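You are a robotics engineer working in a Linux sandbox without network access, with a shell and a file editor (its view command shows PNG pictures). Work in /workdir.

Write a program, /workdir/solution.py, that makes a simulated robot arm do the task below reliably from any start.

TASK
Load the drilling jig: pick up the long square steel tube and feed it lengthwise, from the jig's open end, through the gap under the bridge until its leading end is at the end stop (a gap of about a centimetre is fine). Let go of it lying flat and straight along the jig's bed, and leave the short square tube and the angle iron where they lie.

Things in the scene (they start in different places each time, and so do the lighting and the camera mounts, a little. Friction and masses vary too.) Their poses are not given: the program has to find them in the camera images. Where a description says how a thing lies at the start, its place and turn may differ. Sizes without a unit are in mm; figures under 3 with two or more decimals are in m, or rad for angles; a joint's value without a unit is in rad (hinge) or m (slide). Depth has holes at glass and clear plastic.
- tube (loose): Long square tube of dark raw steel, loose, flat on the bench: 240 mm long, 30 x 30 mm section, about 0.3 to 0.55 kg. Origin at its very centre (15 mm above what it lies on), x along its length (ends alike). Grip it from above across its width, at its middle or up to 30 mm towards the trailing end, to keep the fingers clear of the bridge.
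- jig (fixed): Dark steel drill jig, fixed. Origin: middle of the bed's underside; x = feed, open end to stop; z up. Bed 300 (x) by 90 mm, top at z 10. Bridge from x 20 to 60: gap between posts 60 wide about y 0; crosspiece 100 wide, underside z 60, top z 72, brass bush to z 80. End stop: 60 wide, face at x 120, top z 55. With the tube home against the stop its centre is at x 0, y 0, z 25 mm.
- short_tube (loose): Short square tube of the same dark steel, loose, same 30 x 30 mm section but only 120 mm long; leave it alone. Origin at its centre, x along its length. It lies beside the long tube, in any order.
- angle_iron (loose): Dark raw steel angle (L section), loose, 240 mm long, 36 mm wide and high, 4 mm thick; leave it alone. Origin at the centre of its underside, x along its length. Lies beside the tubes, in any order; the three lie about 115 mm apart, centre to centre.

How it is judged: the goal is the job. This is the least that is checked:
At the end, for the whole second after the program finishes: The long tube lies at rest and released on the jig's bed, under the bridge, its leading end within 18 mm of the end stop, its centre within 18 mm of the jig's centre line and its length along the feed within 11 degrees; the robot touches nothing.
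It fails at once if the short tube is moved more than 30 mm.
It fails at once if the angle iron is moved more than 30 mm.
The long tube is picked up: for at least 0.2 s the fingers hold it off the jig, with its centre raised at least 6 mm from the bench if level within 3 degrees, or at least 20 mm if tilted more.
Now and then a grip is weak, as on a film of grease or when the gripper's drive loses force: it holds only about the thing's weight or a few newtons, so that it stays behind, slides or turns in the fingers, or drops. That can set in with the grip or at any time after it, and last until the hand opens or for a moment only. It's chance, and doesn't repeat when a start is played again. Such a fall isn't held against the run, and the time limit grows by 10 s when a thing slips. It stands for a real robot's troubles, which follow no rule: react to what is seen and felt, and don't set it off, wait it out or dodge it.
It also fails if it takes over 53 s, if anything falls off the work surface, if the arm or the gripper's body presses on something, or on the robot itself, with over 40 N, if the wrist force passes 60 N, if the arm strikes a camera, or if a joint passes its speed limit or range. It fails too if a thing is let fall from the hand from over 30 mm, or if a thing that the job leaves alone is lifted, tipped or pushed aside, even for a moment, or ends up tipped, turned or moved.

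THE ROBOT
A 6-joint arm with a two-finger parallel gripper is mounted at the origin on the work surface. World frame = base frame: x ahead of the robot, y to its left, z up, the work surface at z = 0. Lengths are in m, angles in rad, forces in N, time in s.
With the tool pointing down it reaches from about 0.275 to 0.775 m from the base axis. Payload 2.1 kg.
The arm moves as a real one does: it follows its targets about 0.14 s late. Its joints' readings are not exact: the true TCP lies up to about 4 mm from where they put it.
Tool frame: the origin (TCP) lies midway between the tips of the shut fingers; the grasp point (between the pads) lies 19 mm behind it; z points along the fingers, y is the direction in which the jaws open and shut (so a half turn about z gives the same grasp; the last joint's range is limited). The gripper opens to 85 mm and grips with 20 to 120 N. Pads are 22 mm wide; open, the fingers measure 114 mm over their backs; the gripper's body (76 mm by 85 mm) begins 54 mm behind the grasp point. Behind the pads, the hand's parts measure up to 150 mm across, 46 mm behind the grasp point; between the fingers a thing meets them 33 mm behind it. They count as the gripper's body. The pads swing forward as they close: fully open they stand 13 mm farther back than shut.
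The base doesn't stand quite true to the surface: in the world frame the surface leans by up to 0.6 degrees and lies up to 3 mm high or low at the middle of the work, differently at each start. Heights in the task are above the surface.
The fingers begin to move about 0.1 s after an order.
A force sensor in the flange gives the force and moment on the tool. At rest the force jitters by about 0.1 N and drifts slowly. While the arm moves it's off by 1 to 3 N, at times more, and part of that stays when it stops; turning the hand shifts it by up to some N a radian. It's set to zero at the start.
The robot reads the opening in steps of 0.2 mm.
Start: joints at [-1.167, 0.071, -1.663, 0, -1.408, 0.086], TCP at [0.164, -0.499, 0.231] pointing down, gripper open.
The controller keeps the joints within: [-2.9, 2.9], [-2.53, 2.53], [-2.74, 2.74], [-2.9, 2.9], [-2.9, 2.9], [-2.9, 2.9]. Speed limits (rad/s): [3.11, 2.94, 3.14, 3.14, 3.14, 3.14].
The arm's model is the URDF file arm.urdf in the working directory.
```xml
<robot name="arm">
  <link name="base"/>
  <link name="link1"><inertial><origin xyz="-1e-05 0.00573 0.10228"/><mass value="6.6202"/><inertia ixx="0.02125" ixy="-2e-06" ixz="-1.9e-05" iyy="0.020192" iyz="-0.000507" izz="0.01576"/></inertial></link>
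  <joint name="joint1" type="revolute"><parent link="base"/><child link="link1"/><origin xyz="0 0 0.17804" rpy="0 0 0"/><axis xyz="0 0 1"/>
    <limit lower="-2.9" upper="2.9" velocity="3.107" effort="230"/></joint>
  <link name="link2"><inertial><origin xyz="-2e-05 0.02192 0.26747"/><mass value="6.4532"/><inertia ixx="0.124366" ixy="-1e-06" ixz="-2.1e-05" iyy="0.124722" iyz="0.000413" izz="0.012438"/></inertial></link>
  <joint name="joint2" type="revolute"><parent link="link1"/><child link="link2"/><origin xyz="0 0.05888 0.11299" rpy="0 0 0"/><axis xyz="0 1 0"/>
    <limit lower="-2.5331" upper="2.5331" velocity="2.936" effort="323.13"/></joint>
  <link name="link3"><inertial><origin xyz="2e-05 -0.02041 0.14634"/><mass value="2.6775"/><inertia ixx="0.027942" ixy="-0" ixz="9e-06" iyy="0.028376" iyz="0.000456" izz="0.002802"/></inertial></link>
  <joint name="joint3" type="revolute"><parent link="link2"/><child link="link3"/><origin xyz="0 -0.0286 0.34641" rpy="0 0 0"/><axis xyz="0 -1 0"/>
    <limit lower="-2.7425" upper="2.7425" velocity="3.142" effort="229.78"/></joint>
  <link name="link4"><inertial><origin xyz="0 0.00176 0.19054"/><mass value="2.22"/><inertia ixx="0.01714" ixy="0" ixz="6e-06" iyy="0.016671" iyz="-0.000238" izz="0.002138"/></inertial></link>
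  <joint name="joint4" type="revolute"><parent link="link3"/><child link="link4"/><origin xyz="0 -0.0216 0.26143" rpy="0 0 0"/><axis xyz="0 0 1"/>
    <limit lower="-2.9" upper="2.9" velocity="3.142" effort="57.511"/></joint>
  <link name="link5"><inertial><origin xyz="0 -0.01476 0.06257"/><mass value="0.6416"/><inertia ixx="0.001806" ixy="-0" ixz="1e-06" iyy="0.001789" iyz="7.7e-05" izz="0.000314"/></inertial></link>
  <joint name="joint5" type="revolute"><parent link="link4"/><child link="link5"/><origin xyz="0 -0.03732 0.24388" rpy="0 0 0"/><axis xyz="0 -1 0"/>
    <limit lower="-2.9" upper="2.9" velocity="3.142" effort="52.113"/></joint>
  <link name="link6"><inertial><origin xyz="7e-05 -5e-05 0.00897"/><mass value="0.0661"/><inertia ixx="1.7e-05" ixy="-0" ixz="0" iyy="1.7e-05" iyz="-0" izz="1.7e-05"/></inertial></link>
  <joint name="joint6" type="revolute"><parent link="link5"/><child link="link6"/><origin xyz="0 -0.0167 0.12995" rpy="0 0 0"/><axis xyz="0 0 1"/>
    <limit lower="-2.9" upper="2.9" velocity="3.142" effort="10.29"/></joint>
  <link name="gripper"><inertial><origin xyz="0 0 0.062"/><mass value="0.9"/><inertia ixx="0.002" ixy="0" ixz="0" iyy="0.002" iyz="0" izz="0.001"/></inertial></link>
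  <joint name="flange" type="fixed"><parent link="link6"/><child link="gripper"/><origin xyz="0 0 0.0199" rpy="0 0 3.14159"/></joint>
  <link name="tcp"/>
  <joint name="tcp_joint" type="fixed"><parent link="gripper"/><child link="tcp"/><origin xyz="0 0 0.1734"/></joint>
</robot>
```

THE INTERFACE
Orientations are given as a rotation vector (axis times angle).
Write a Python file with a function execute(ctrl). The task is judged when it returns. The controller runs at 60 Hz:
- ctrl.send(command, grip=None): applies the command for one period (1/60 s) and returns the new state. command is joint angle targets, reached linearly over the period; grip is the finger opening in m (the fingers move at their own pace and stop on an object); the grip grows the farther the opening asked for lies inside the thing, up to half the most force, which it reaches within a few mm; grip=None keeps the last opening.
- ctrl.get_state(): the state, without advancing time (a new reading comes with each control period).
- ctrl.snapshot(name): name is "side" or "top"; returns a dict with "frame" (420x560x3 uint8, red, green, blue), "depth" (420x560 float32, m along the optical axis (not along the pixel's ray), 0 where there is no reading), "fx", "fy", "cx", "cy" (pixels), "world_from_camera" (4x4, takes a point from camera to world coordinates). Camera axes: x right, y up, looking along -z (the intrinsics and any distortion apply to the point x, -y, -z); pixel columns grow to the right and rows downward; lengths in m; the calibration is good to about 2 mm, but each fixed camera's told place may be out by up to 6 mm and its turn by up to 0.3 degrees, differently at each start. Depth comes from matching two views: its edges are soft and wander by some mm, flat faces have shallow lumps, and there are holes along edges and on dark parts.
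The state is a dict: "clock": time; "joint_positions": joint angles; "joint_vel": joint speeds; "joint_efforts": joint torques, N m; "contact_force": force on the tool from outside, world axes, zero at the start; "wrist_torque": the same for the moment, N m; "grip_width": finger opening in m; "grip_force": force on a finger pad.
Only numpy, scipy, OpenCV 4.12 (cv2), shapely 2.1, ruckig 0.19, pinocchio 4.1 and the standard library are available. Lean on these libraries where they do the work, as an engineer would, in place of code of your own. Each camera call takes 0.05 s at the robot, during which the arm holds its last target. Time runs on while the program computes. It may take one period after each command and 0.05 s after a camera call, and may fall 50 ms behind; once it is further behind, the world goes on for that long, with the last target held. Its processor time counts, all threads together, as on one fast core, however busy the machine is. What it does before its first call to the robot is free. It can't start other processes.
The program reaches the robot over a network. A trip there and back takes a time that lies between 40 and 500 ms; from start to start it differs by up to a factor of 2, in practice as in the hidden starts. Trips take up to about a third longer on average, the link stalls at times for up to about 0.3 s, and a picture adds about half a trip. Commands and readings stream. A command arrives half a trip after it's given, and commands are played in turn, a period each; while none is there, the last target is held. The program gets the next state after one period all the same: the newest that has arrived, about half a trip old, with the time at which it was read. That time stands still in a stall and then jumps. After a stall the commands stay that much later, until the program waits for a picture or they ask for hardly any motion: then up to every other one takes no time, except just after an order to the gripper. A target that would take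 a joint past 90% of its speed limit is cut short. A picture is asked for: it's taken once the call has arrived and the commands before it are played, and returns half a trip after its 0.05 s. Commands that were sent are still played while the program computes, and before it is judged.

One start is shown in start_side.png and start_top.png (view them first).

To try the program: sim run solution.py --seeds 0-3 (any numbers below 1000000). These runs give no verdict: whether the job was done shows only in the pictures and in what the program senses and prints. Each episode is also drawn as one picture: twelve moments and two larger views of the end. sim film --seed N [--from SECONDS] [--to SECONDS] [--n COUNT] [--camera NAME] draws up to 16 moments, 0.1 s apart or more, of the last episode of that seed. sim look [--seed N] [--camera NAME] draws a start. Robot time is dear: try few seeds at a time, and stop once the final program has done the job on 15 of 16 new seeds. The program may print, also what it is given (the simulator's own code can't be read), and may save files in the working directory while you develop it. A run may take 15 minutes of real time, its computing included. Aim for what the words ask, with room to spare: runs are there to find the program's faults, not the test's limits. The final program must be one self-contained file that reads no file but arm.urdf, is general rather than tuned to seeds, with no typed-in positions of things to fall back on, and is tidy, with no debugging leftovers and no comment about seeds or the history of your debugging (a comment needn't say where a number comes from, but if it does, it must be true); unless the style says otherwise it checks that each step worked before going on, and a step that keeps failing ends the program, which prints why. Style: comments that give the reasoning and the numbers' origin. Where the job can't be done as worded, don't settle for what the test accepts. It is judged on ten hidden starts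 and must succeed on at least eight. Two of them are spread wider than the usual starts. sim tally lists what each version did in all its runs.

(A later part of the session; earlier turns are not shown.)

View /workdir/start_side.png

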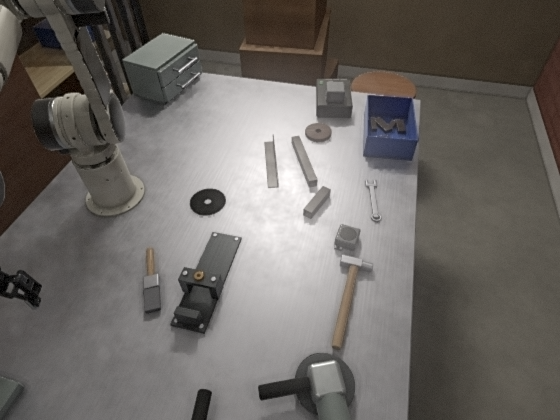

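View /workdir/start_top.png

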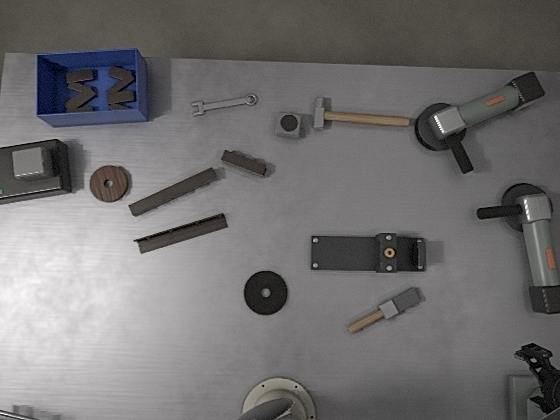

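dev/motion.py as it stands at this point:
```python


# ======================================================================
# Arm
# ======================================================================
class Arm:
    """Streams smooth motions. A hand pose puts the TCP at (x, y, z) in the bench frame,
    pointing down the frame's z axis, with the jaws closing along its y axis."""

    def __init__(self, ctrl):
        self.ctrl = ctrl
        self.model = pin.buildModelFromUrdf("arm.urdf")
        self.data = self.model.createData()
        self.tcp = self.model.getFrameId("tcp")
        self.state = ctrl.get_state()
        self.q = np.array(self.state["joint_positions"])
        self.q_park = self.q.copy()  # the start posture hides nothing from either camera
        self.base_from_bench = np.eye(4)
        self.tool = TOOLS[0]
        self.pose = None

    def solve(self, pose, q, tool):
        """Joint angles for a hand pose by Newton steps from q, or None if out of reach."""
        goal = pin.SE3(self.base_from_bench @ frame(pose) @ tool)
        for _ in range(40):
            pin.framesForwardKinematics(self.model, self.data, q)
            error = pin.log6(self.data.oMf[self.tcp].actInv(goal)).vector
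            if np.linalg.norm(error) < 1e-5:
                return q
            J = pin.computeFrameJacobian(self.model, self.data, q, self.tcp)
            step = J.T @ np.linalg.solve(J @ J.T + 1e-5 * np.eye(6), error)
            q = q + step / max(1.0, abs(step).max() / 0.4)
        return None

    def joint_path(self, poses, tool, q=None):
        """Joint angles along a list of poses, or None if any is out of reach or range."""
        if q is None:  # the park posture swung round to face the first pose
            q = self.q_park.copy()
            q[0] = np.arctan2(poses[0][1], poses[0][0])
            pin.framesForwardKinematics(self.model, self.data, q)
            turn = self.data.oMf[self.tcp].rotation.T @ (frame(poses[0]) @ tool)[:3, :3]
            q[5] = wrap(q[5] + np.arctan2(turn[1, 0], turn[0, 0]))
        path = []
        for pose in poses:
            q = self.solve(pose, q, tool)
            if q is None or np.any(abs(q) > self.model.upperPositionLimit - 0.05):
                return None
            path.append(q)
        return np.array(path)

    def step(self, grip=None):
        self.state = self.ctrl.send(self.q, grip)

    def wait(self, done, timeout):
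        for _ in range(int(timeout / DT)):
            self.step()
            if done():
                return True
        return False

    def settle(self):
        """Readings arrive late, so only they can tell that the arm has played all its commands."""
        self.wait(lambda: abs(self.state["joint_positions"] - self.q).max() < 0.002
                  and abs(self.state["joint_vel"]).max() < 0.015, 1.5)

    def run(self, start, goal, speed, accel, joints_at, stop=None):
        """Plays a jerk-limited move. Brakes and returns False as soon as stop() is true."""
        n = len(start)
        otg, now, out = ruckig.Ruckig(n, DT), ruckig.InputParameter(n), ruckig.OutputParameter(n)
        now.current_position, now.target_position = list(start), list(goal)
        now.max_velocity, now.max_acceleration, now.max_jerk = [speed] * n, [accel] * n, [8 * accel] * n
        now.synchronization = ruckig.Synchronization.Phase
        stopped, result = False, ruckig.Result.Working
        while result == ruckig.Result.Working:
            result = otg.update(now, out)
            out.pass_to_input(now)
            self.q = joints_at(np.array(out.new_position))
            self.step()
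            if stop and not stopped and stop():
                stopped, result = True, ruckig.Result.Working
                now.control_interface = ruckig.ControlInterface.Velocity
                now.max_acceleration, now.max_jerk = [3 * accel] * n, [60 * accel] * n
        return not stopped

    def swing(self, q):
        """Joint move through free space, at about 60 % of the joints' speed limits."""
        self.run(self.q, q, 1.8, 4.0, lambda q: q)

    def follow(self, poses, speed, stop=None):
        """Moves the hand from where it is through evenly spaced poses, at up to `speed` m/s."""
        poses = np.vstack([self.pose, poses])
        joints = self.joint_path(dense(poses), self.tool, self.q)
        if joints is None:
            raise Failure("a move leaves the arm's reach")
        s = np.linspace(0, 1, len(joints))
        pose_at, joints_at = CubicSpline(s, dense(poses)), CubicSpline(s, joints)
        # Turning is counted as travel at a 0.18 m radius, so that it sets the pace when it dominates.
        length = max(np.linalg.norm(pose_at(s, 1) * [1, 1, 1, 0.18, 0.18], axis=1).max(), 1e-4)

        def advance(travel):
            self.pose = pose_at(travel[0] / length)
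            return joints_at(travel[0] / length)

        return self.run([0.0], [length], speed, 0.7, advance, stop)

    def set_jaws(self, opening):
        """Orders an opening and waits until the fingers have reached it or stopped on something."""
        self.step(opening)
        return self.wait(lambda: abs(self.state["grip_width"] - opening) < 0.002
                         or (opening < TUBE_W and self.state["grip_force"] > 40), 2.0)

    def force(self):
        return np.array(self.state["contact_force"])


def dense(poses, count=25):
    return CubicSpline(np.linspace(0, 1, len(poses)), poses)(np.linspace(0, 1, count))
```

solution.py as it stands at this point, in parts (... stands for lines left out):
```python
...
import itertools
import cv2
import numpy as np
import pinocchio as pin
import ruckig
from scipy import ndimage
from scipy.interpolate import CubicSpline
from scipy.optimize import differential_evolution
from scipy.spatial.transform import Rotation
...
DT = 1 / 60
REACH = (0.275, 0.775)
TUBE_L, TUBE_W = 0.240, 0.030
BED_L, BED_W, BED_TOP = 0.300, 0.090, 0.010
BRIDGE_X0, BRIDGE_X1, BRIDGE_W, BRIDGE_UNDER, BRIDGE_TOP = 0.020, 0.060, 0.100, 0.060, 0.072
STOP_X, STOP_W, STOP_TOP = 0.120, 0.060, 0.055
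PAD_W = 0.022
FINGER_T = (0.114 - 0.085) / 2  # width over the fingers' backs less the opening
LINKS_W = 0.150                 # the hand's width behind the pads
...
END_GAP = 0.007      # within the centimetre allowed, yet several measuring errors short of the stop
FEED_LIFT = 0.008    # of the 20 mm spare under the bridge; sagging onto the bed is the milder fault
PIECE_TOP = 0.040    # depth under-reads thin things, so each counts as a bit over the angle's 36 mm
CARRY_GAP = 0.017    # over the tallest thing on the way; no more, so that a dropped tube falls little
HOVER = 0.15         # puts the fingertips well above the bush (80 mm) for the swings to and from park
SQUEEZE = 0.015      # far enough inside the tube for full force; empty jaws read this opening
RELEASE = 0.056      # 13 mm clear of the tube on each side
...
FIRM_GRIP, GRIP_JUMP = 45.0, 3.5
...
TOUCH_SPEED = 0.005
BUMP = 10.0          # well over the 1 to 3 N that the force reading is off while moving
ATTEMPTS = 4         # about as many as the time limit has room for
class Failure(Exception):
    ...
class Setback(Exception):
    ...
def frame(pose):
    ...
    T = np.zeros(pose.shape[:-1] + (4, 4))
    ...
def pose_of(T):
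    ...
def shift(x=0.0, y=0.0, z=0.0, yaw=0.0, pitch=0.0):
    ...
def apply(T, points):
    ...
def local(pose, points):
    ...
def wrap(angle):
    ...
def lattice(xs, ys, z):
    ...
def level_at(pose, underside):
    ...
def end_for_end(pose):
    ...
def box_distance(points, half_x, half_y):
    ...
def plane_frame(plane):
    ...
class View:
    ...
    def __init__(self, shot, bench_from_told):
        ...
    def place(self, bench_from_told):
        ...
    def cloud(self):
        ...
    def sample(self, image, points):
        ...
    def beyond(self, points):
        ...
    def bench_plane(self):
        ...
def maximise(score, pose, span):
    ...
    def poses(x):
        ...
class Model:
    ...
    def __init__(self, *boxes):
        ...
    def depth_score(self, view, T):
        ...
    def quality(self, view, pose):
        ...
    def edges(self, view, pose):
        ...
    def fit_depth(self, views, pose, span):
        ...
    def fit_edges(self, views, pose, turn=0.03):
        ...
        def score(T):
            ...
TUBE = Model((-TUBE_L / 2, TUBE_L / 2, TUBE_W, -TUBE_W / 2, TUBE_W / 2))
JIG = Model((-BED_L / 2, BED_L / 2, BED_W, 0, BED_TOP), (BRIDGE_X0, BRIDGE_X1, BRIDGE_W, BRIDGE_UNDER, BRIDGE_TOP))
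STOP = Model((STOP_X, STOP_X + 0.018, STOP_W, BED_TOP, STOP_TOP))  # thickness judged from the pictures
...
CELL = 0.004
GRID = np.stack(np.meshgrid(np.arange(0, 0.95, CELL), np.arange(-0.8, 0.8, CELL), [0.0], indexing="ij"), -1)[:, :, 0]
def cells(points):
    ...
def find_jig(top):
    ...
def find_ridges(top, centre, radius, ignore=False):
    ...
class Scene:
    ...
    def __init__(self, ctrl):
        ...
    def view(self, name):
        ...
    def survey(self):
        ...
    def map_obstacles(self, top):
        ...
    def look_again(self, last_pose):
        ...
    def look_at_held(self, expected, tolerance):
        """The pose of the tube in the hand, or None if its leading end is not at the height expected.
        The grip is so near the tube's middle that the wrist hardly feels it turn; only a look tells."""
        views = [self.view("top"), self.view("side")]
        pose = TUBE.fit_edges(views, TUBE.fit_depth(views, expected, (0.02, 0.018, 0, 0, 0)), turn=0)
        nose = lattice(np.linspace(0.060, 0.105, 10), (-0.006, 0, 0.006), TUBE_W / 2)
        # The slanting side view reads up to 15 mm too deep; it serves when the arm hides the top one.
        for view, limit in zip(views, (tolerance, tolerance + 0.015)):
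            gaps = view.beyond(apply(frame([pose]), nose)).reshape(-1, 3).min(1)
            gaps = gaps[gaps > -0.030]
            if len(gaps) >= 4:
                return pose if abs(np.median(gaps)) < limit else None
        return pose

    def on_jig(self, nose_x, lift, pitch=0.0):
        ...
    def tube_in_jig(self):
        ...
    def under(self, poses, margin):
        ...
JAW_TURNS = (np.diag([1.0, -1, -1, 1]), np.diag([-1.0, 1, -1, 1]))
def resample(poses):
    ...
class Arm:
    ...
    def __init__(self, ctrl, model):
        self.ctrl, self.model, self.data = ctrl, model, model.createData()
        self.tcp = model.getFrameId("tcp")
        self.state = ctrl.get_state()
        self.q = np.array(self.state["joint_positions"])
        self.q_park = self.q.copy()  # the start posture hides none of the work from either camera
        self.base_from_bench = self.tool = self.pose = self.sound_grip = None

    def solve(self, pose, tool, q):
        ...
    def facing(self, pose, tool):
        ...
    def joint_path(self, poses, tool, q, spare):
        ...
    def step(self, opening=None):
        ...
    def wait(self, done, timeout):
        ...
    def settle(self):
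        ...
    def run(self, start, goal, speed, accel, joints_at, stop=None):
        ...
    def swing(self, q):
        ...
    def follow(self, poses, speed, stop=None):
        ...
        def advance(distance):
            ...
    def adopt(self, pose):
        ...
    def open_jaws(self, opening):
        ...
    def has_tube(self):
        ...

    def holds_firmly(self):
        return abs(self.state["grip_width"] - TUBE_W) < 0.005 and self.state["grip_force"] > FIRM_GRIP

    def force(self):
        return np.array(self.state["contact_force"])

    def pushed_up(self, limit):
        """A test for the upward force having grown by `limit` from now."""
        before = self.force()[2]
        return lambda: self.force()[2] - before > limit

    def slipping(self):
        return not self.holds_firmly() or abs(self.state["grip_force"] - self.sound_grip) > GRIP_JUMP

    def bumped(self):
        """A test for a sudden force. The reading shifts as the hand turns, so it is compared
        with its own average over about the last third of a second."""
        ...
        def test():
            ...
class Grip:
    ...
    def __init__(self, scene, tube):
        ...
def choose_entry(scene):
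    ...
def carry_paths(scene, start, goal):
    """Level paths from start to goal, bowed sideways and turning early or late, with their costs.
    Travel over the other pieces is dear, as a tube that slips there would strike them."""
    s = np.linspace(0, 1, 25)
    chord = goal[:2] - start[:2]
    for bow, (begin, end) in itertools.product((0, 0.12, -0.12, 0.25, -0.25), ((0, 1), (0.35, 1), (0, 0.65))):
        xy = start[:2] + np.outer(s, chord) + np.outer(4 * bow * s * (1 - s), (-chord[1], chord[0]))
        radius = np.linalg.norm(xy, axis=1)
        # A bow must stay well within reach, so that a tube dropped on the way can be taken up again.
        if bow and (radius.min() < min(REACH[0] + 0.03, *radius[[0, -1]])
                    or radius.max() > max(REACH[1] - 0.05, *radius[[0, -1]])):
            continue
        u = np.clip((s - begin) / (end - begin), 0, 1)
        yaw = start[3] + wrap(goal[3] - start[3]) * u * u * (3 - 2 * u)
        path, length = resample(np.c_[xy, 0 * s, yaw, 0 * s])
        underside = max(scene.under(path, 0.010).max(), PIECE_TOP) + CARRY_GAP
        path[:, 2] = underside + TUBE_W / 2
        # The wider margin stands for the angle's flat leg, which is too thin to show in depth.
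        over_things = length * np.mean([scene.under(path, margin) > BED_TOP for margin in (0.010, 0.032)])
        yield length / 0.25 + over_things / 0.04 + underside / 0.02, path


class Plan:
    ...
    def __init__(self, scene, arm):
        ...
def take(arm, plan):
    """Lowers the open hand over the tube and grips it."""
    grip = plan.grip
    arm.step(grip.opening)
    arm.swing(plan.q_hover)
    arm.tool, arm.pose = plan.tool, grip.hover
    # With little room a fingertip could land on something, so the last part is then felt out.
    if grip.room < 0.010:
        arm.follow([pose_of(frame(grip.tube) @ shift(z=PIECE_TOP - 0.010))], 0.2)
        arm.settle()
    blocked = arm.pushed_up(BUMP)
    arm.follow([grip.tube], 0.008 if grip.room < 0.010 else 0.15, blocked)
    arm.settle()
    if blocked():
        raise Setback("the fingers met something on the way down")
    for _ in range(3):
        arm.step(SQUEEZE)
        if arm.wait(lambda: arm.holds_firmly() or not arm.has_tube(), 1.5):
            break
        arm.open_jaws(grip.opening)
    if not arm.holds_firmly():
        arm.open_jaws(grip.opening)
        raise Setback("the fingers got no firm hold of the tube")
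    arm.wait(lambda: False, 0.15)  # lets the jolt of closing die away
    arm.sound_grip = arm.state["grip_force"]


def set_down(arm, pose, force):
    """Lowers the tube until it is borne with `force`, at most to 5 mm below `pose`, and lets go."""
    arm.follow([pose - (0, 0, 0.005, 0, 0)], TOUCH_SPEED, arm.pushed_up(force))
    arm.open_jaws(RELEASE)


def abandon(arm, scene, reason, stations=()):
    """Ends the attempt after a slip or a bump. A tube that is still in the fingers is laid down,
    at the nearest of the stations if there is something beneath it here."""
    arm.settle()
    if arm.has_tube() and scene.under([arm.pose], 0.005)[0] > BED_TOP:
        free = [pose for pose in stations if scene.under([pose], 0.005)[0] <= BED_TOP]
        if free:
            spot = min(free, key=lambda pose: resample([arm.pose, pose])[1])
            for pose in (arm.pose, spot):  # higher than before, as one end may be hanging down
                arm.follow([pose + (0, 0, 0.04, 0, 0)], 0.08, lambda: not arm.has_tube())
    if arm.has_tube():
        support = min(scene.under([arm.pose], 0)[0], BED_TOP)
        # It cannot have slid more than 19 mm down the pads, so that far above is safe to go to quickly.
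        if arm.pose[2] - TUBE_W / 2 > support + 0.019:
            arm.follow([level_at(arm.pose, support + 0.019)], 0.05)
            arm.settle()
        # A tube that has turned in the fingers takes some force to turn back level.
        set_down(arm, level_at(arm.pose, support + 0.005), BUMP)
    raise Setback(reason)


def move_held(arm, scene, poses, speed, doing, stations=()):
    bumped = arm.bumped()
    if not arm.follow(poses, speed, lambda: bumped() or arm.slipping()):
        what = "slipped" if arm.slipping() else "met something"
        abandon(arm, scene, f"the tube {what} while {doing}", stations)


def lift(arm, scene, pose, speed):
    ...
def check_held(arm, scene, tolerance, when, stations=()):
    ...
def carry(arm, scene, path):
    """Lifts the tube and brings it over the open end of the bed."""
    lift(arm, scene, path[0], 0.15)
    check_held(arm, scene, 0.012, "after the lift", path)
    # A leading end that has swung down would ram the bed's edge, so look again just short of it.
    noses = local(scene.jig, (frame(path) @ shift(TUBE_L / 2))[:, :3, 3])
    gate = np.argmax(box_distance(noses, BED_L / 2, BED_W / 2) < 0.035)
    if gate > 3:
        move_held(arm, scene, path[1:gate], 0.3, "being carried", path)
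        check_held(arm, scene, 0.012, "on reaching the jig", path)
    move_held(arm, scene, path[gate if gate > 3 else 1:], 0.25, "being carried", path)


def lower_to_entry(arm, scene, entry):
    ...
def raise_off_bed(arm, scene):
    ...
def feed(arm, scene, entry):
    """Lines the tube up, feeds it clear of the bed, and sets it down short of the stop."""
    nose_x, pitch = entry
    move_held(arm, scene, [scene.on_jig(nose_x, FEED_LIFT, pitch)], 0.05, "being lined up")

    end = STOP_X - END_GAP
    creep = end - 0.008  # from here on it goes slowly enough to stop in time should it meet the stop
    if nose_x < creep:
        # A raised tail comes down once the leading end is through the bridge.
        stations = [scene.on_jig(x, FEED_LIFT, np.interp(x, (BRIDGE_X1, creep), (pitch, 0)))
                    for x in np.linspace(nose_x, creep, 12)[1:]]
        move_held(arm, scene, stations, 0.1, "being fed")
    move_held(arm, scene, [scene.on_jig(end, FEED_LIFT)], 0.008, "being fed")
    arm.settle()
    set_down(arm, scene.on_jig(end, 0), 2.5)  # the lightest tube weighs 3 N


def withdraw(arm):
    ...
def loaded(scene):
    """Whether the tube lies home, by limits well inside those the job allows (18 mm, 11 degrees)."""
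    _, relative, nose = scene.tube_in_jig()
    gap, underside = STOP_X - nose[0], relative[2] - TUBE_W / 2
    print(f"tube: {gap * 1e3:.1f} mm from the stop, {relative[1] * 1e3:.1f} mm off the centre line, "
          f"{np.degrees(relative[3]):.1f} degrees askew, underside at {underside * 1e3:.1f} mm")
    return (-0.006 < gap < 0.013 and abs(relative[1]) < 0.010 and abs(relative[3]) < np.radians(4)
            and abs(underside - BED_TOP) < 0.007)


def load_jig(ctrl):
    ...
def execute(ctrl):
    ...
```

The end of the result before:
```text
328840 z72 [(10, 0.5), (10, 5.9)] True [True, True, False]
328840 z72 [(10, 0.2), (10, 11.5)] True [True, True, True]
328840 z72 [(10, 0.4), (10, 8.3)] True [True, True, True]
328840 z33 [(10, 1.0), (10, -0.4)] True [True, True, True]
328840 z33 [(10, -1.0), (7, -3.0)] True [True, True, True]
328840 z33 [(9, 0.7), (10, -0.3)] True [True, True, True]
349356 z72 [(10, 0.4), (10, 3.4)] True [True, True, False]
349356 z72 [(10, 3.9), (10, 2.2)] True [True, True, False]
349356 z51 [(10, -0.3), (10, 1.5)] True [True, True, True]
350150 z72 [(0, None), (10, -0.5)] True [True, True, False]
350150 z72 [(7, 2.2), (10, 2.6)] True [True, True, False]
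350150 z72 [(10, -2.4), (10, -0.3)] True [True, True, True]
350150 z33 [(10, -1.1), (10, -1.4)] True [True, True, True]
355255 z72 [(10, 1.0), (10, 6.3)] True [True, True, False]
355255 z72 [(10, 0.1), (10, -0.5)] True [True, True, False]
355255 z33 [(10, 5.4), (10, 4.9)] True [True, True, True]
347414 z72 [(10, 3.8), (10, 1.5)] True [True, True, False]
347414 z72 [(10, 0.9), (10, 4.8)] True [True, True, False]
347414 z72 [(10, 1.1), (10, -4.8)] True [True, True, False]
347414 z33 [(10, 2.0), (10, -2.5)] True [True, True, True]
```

```bash
cd /workdir; python3 - <<'E'
s=open('solution.py').read()
def R(a,b):
    global s
    assert s.count(a)==1,(s.count(a),a); s=s.replace(a,b)
R('''        # The slanting side view reads up to 15 mm too deep; it serves when the arm hides the top one.
''','''        # Measured on soundly held tubes: the top view reads 1 +- 2 mm too deep, the slanting side view
        # up to 12 mm. The side view therefore serves only when the arm hides the top one.
''')
R("abs(np.median(gaps)) < limit","abs(np.median(gaps) - 0.001) < limit")
R("(tolerance, tolerance + 0.015)","(tolerance, tolerance + 0.012)")
R("            gaps = gaps[gaps > -0.030]\n","            gaps = gaps[gaps > -0.030]  # the rest are hidden\n")
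R('''        if nose[0] > BRIDGE_X0 - 0.010 and relative[0] < BRIDGE_X0 and abs(nose[1]) < 0.022 \\
                and abs(relative[3]) < 0.35 and nose[2] < BRIDGE_UNDER:
''','''        # Between the posts it has 15 mm of play to each side, and can be at most 20 degrees askew.
        between_posts = abs(nose[1]) < 0.022 and abs(relative[3]) < 0.35 and nose[2] < BRIDGE_UNDER
        if between_posts and BRIDGE_X0 - 0.010 < nose[0] < STOP_X + 0.010:
''')
R('''        yield length / 0.25''','''        # In seconds of travel; 4 cm over other things or 2 cm more height each count as one more.
        yield length / 0.25''')
R('''    move_held(arm, scene, path[gate if gate > 3 else 1:], 0.25, "being carried", path)''','''        path_left = path[gate:]
    else:  # the last look was taken about here
        path_left = path[1:]
    move_held(arm, scene, path_left, 0.25, "being carried", path)''')
R('''def move_held(arm, scene, poses, speed, doing, stations=()):
''','''def move_held(arm, scene, poses, speed, doing, stations=()):
    """Moves the tube, and ends the attempt if it slips or meets something on the way."""
''')
R("(-0.006 < gap < 0.013","(-0.006 < gap < 0.013")
open('solution.py','w').write(s)
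E
mk(){ (cat solution.py dev/log.py dev/trace.py; sed "s/__SC__/$1/" dev/inj.py) > dev/t.py; }
mk "{347718:('fed',0,50,20,0.032,False),339850:('fed',0,28,20,0.032,False)}"
sim run dev/t.py --seeds 5,11,9
```

```text
seed 5: ran (35.16 s, 1.18 s of it while the program computed)
  peaks (forces smoothed over 0.04 s; joint_speed as a share of its limit): {'wrist_N': 24.96, 'joint_speed': 0.58}
  printed:
       held [-0.3  0.7]
       held [-1.7 -1.7]
       held [-0.3 -2.5]
       inject
    [16.5] attempt 1: the tube slipped while being fed
    [20.0] tube: 76.8 mm from the stop, 0.2 mm off the centre line, 1.2 degrees askew, underside at 10.0 mm
       held [ 5.8 -2.6]
    [33.7] tube: 9.0 mm from the stop, 0.7 mm off the centre line, 0.0 degrees askew, underside at 10.0 mm
    [33.7] done: the tube lies on the bed, under the bridge, at the stop
    dev/log_347718.pkl
seed 11: ran (36.71 s, 1.39 s of it while the program computed)
  peaks (forces smoothed over 0.04 s; joint_speed as a share of its limit): {'wrist_N': 38.37, 'joint_speed': 0.58}
  printed:
       held [ 0.9 -6.6]
       held [ 5.3 -1.7]
       held [ 6.4 -1.1]
       inject
    [17.2] attempt 1: the tube slipped while being fed
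    [20.9] tube: 100.4 mm from the stop, 1.3 mm off the centre line, 1.5 degrees askew, underside at 10.0 mm
       held [ 4.6 -2.6]
    [35.2] tube: 7.6 mm from the stop, 1.6 mm off the centre line, -0.2 degrees askew, underside at 10.0 mm
    [35.2] done: the tube lies on the bed, under the bridge, at the stop
    dev/log_339850.pkl
seed 9: ran (21.46 s, 0.97 s of it while the program computed)
  peaks (forces smoothed over 0.04 s; joint_speed as a share of its limit): {'wrist_N': 14.42, 'joint_speed': 0.58}
  printed:
       held [-0.3  2.3]
       held [-4.5  2.7]
       held [-2.5  1.8]
    [20.1] tube: 6.9 mm from the stop, 0.3 mm off the centre line, -0.1 degrees askew, underside at 10.0 mm
    [20.1] done: the tube lies on the bed, under the bridge, at the stop
    dev/log_355950.pkl
seed 5 drawn, picture: /workdir/pics/film_36_5.png
seed 9 drawn, picture: /workdir/pics/film_36_9.png
seed 11 drawn, picture: /workdir/pics/film_36_11.png
3 run
```

```bash
cd /workdir; python3 dev/plot.py dev/log_339850.pkl; python3 - <<'E'
import pickle,numpy as np
S,sh,m=pickle.load(open('dev/log_339850.pkl','rb'));F=np.array([s[2]['contact_force'] for s in S]);n=np.linalg.norm(F,axis=1)
i=n.argmax();print(i,[(k,a[0][:12]) for k,a in m if abs(k-i)<250]);print(F[i-30:i+30:3].round(1)); print([s[2]['clock'].__round__(2) for s in S[i-30:i+30:3]])
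E
```

View /workdir/dev/p.png

```text
1179 [(951, 'tube: 100.4 '), (951, 'take'), (1190, 'lift'), (1215, 'before the f'), (1235, 'lined up'), (1254, 'fed'), (1322, 'fed'), (1407, 'set_down')]
[[ -1.5   0.7   0.3]
 [ -1.3   0.7   0.3]
 [ -1.6   0.9   0.5]
 [ -1.7   1.1   0.6]
 [ -1.5   0.7   0.5]
 [ -1.5   0.8   0.6]
 [ -1.6   0.8   0.5]
 [ -1.6   1.    0.4]
 [ -1.5   0.7   0.5]
 [ -1.6   0.6   0.6]
 [-11.4   6.4  46. ]
 [ -2.8   1.1   9.5]
 [ -3.    1.    9.1]
 [ -2.9   1.    9.3]
 [ -2.7   0.8   9.1]
 [ -2.7   0.8   9.1]
 [ -2.7   0.8   9.1]
 [ -2.8   0.9   9. ]
 [ -2.7   0.8   9.2]
 [ -2.9   1.    9.3]]
[24.18, 24.23, 24.32, 24.37, 24.38, 24.43, 24.49, 24.54, 24.6, 24.65, 24.71, 24.76, 24.82, 24.86, 24.91, 24.96, 24.96, 25.01, 25.09, 25.14]
```

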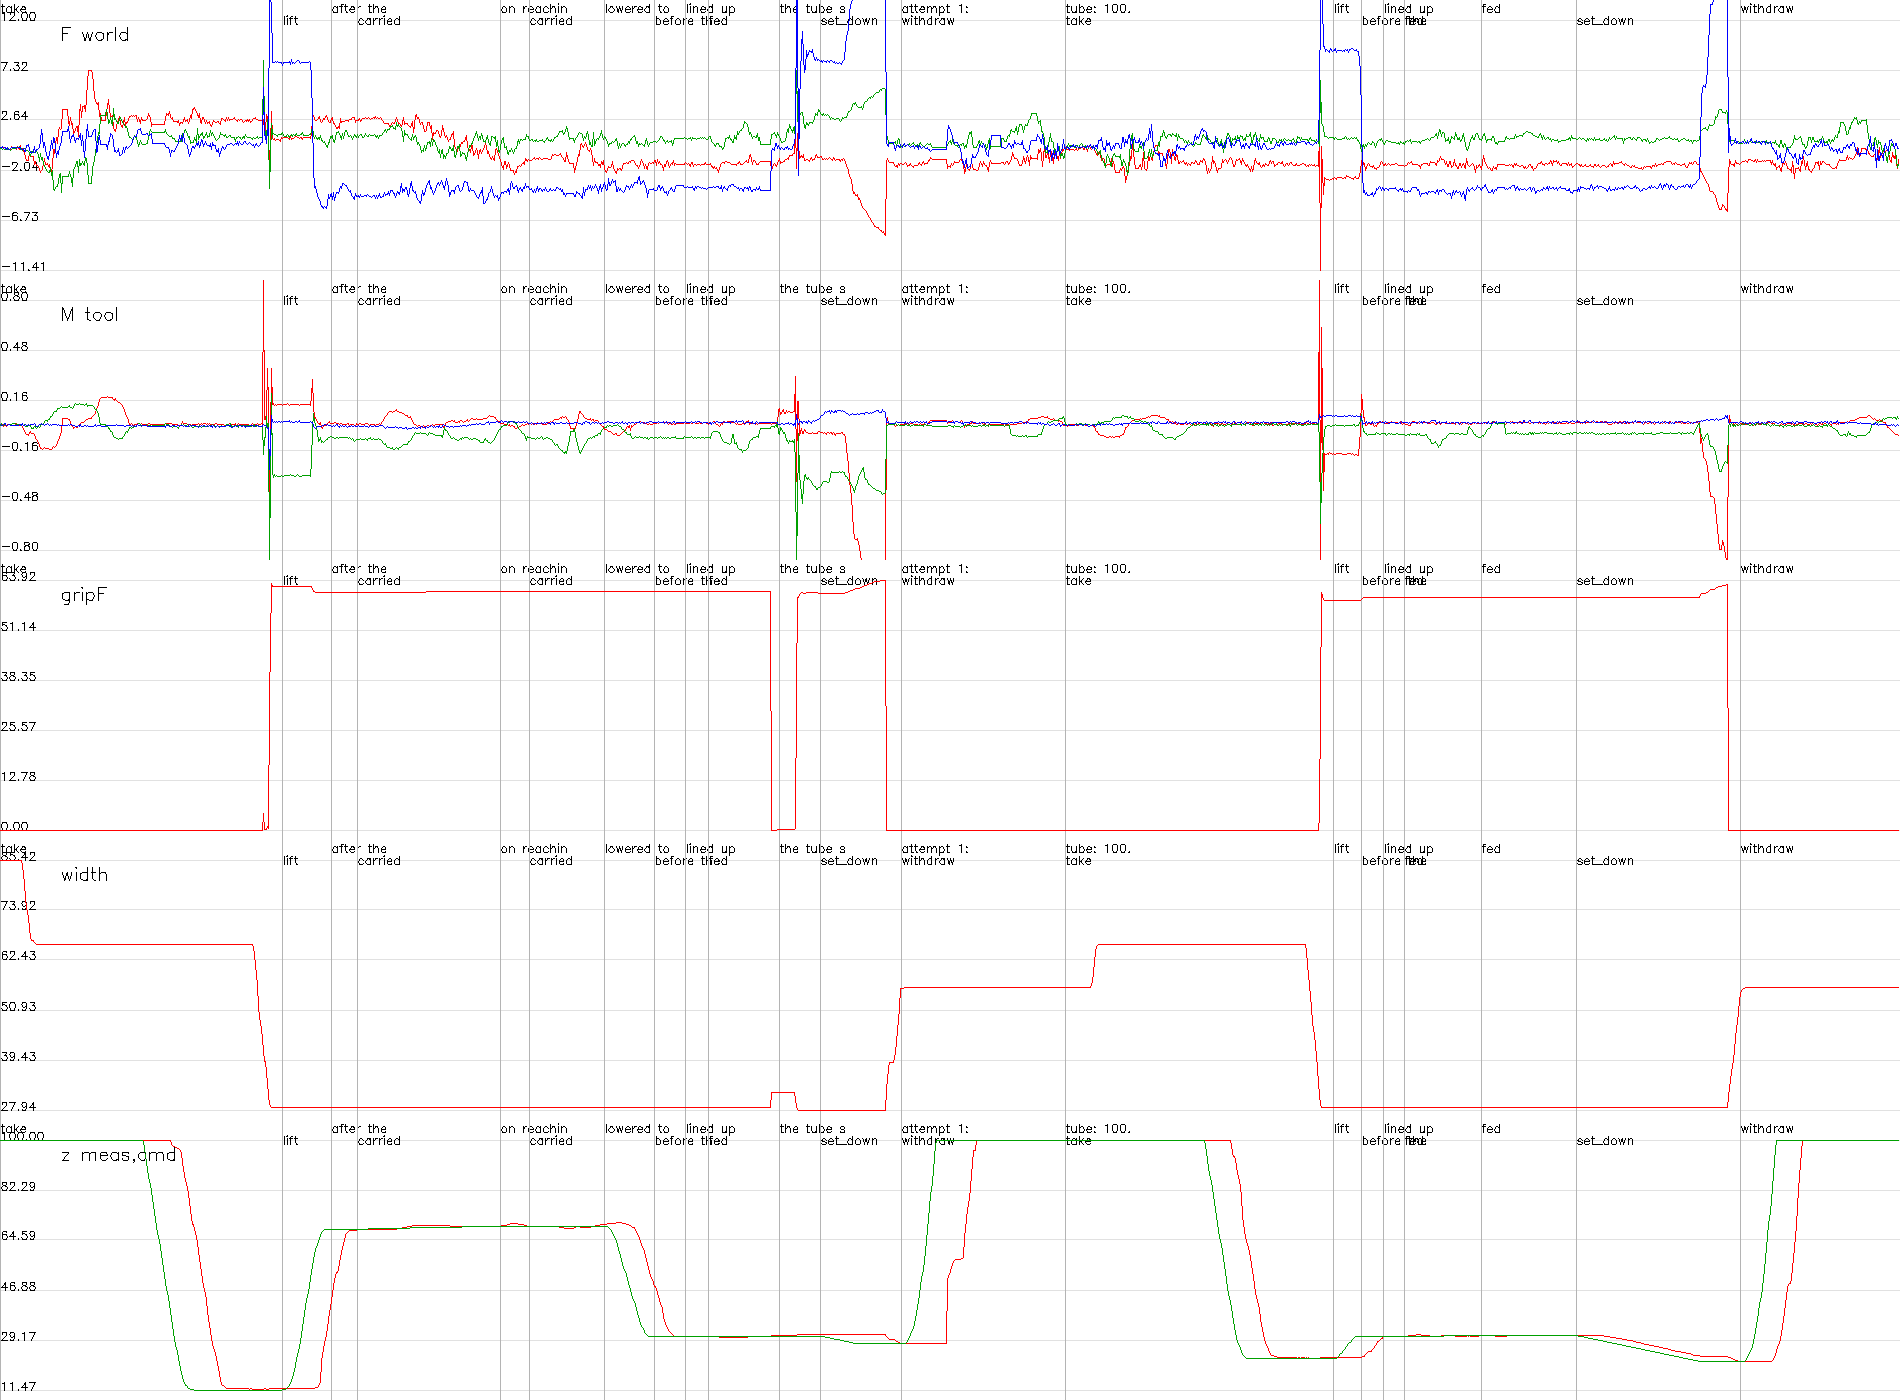

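```bash
cd /workdir; python3 - <<'E'
s=open('solution.py').read()
def R(a,b):
    global s
    assert s.count(a)==1,(s.count(a),a); s=s.replace(a,b)
R('''    def pushed_up(self, limit):
        """A test for the upward force having grown by `limit` from now."""
        before = self.force()[2]
        return lambda: self.force()[2] - before > limit

''','''    def pressing(self):
        """The force with which hand and tube press down, beyond the tube's own weight."""
        return self.force()[2] - self.empty_force

''')
R('''    blocked = arm.pushed_up(BUMP)
    arm.follow([grip.tube], 0.008 if grip.room < 0.010 else 0.15, blocked)
    arm.settle()
    if blocked():
        raise Setback("the fingers met something on the way down")
    for _ in range(3):
        arm.step(SQUEEZE)
''','''    arm.empty_force = arm.force()[2]
    arrived = arm.follow([grip.tube], 0.008 if grip.room < 0.010 else 0.15, lambda: arm.pressing() > BUMP)
    arm.settle()
    if not arrived or arm.pressing() > BUMP:
        raise Setback("the fingers met something on the way down")
    arm.empty_force = arm.force()[2]  # truer now that the arm is at rest
    for _ in range(3):
        # At their own pace the pads, swinging forward, jolt the tube down with up to 45 N.
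        for opening in np.arange(grip.opening, SQUEEZE, -0.05 * DT):
            arm.step(opening)
        arm.step(SQUEEZE)
''')
R('''    arm.wait(lambda: False, 0.15)  # lets the jolt of closing die away
''','''    gripped_at = arm.state["clock"]  # the readings' own time, which stands still in a stall
    arm.wait(lambda: arm.state["clock"] > gripped_at + 0.15, 1.0)
''')
R('''    """Lowers the tube until it is borne with `force`, at most to 5 mm below `pose`, and lets go."""
    arm.follow([pose - (0, 0, 0.005, 0, 0)], TOUCH_SPEED, arm.pushed_up(force))
''','''    """Lowers the tube towards `pose` until it presses down with `force`, and lets go."""
    arm.follow([pose], TOUCH_SPEED, lambda: arm.pressing() > force)
''')
R("set_down(arm, level_at(arm.pose, support + 0.005), BUMP)","set_down(arm, level_at(arm.pose, support), 5.0)")
R('''    set_down(arm, scene.on_jig(end, 0), 2.5)  # the lightest tube weighs 3 N
''','''    # The bed's height is known to about 2 mm. Hanging, even the lightest tube reads -3 N.
    set_down(arm, scene.on_jig(end, -0.005), -0.5)
''')
R("self.pose = self.sound_grip = None","self.pose = None\n        self.empty_force = self.sound_grip = None  # readings to compare with, taken at each grip")
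open('solution.py','w').write(s)
E
cat solution.py dev/log.py dev/trace.py > dev/t.py; sim run dev/t.py --seeds 20-22
```

```text
seed 20: ran (21.85 s, 1.05 s of it while the program computed)
  peaks (forces smoothed over 0.04 s; joint_speed as a share of its limit): {'wrist_N': 20.5, 'joint_speed': 0.56}
  printed:
       held [-0.7 -1.4]
       held [-1.4 -0.6]
       held [ 0.2 -0.3]
    [20.4] tube: 5.7 mm from the stop, 0.2 mm off the centre line, 0.0 degrees askew, underside at 10.0 mm
    [20.4] done: the tube lies on the bed, under the bridge, at the stop
    dev/log_362812.pkl
seed 21: ran (23.54 s, 0.88 s of it while the program computed)
  peaks (forces smoothed over 0.04 s; joint_speed as a share of its limit): {'wrist_N': 25.84, 'joint_speed': 0.58}
  printed:
       held [-1.3 -0.4]
       held [-1.4 -0.1]
       held [-1.4  2.1]
    [22.1] tube: 5.9 mm from the stop, -1.1 mm off the centre line, -0.5 degrees askew, underside at 10.0 mm
    [22.1] done: the tube lies on the bed, under the bridge, at the stop
    dev/log_379911.pkl
seed 22: ran (21.72 s, 1.31 s of it while the program computed)
  peaks (forces smoothed over 0.04 s; joint_speed as a share of its limit): {'wrist_N': 22.6, 'joint_speed': 0.57}
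  printed:
       held [-1.1 -0.7]
       held [-0.4 -3.4]
    [20.3] tube: 7.0 mm from the stop, 0.7 mm off the centre line, -0.2 degrees askew, underside at 10.0 mm
    [20.3] done: the tube lies on the bed, under the bridge, at the stop
    dev/log_346780.pkl
seed 20 drawn, picture: /workdir/pics/film_39_20.png
seed 21 drawn, picture: /workdir/pics/film_39_21.png
seed 22 drawn, picture: /workdir/pics/film_39_22.png
3 run
```

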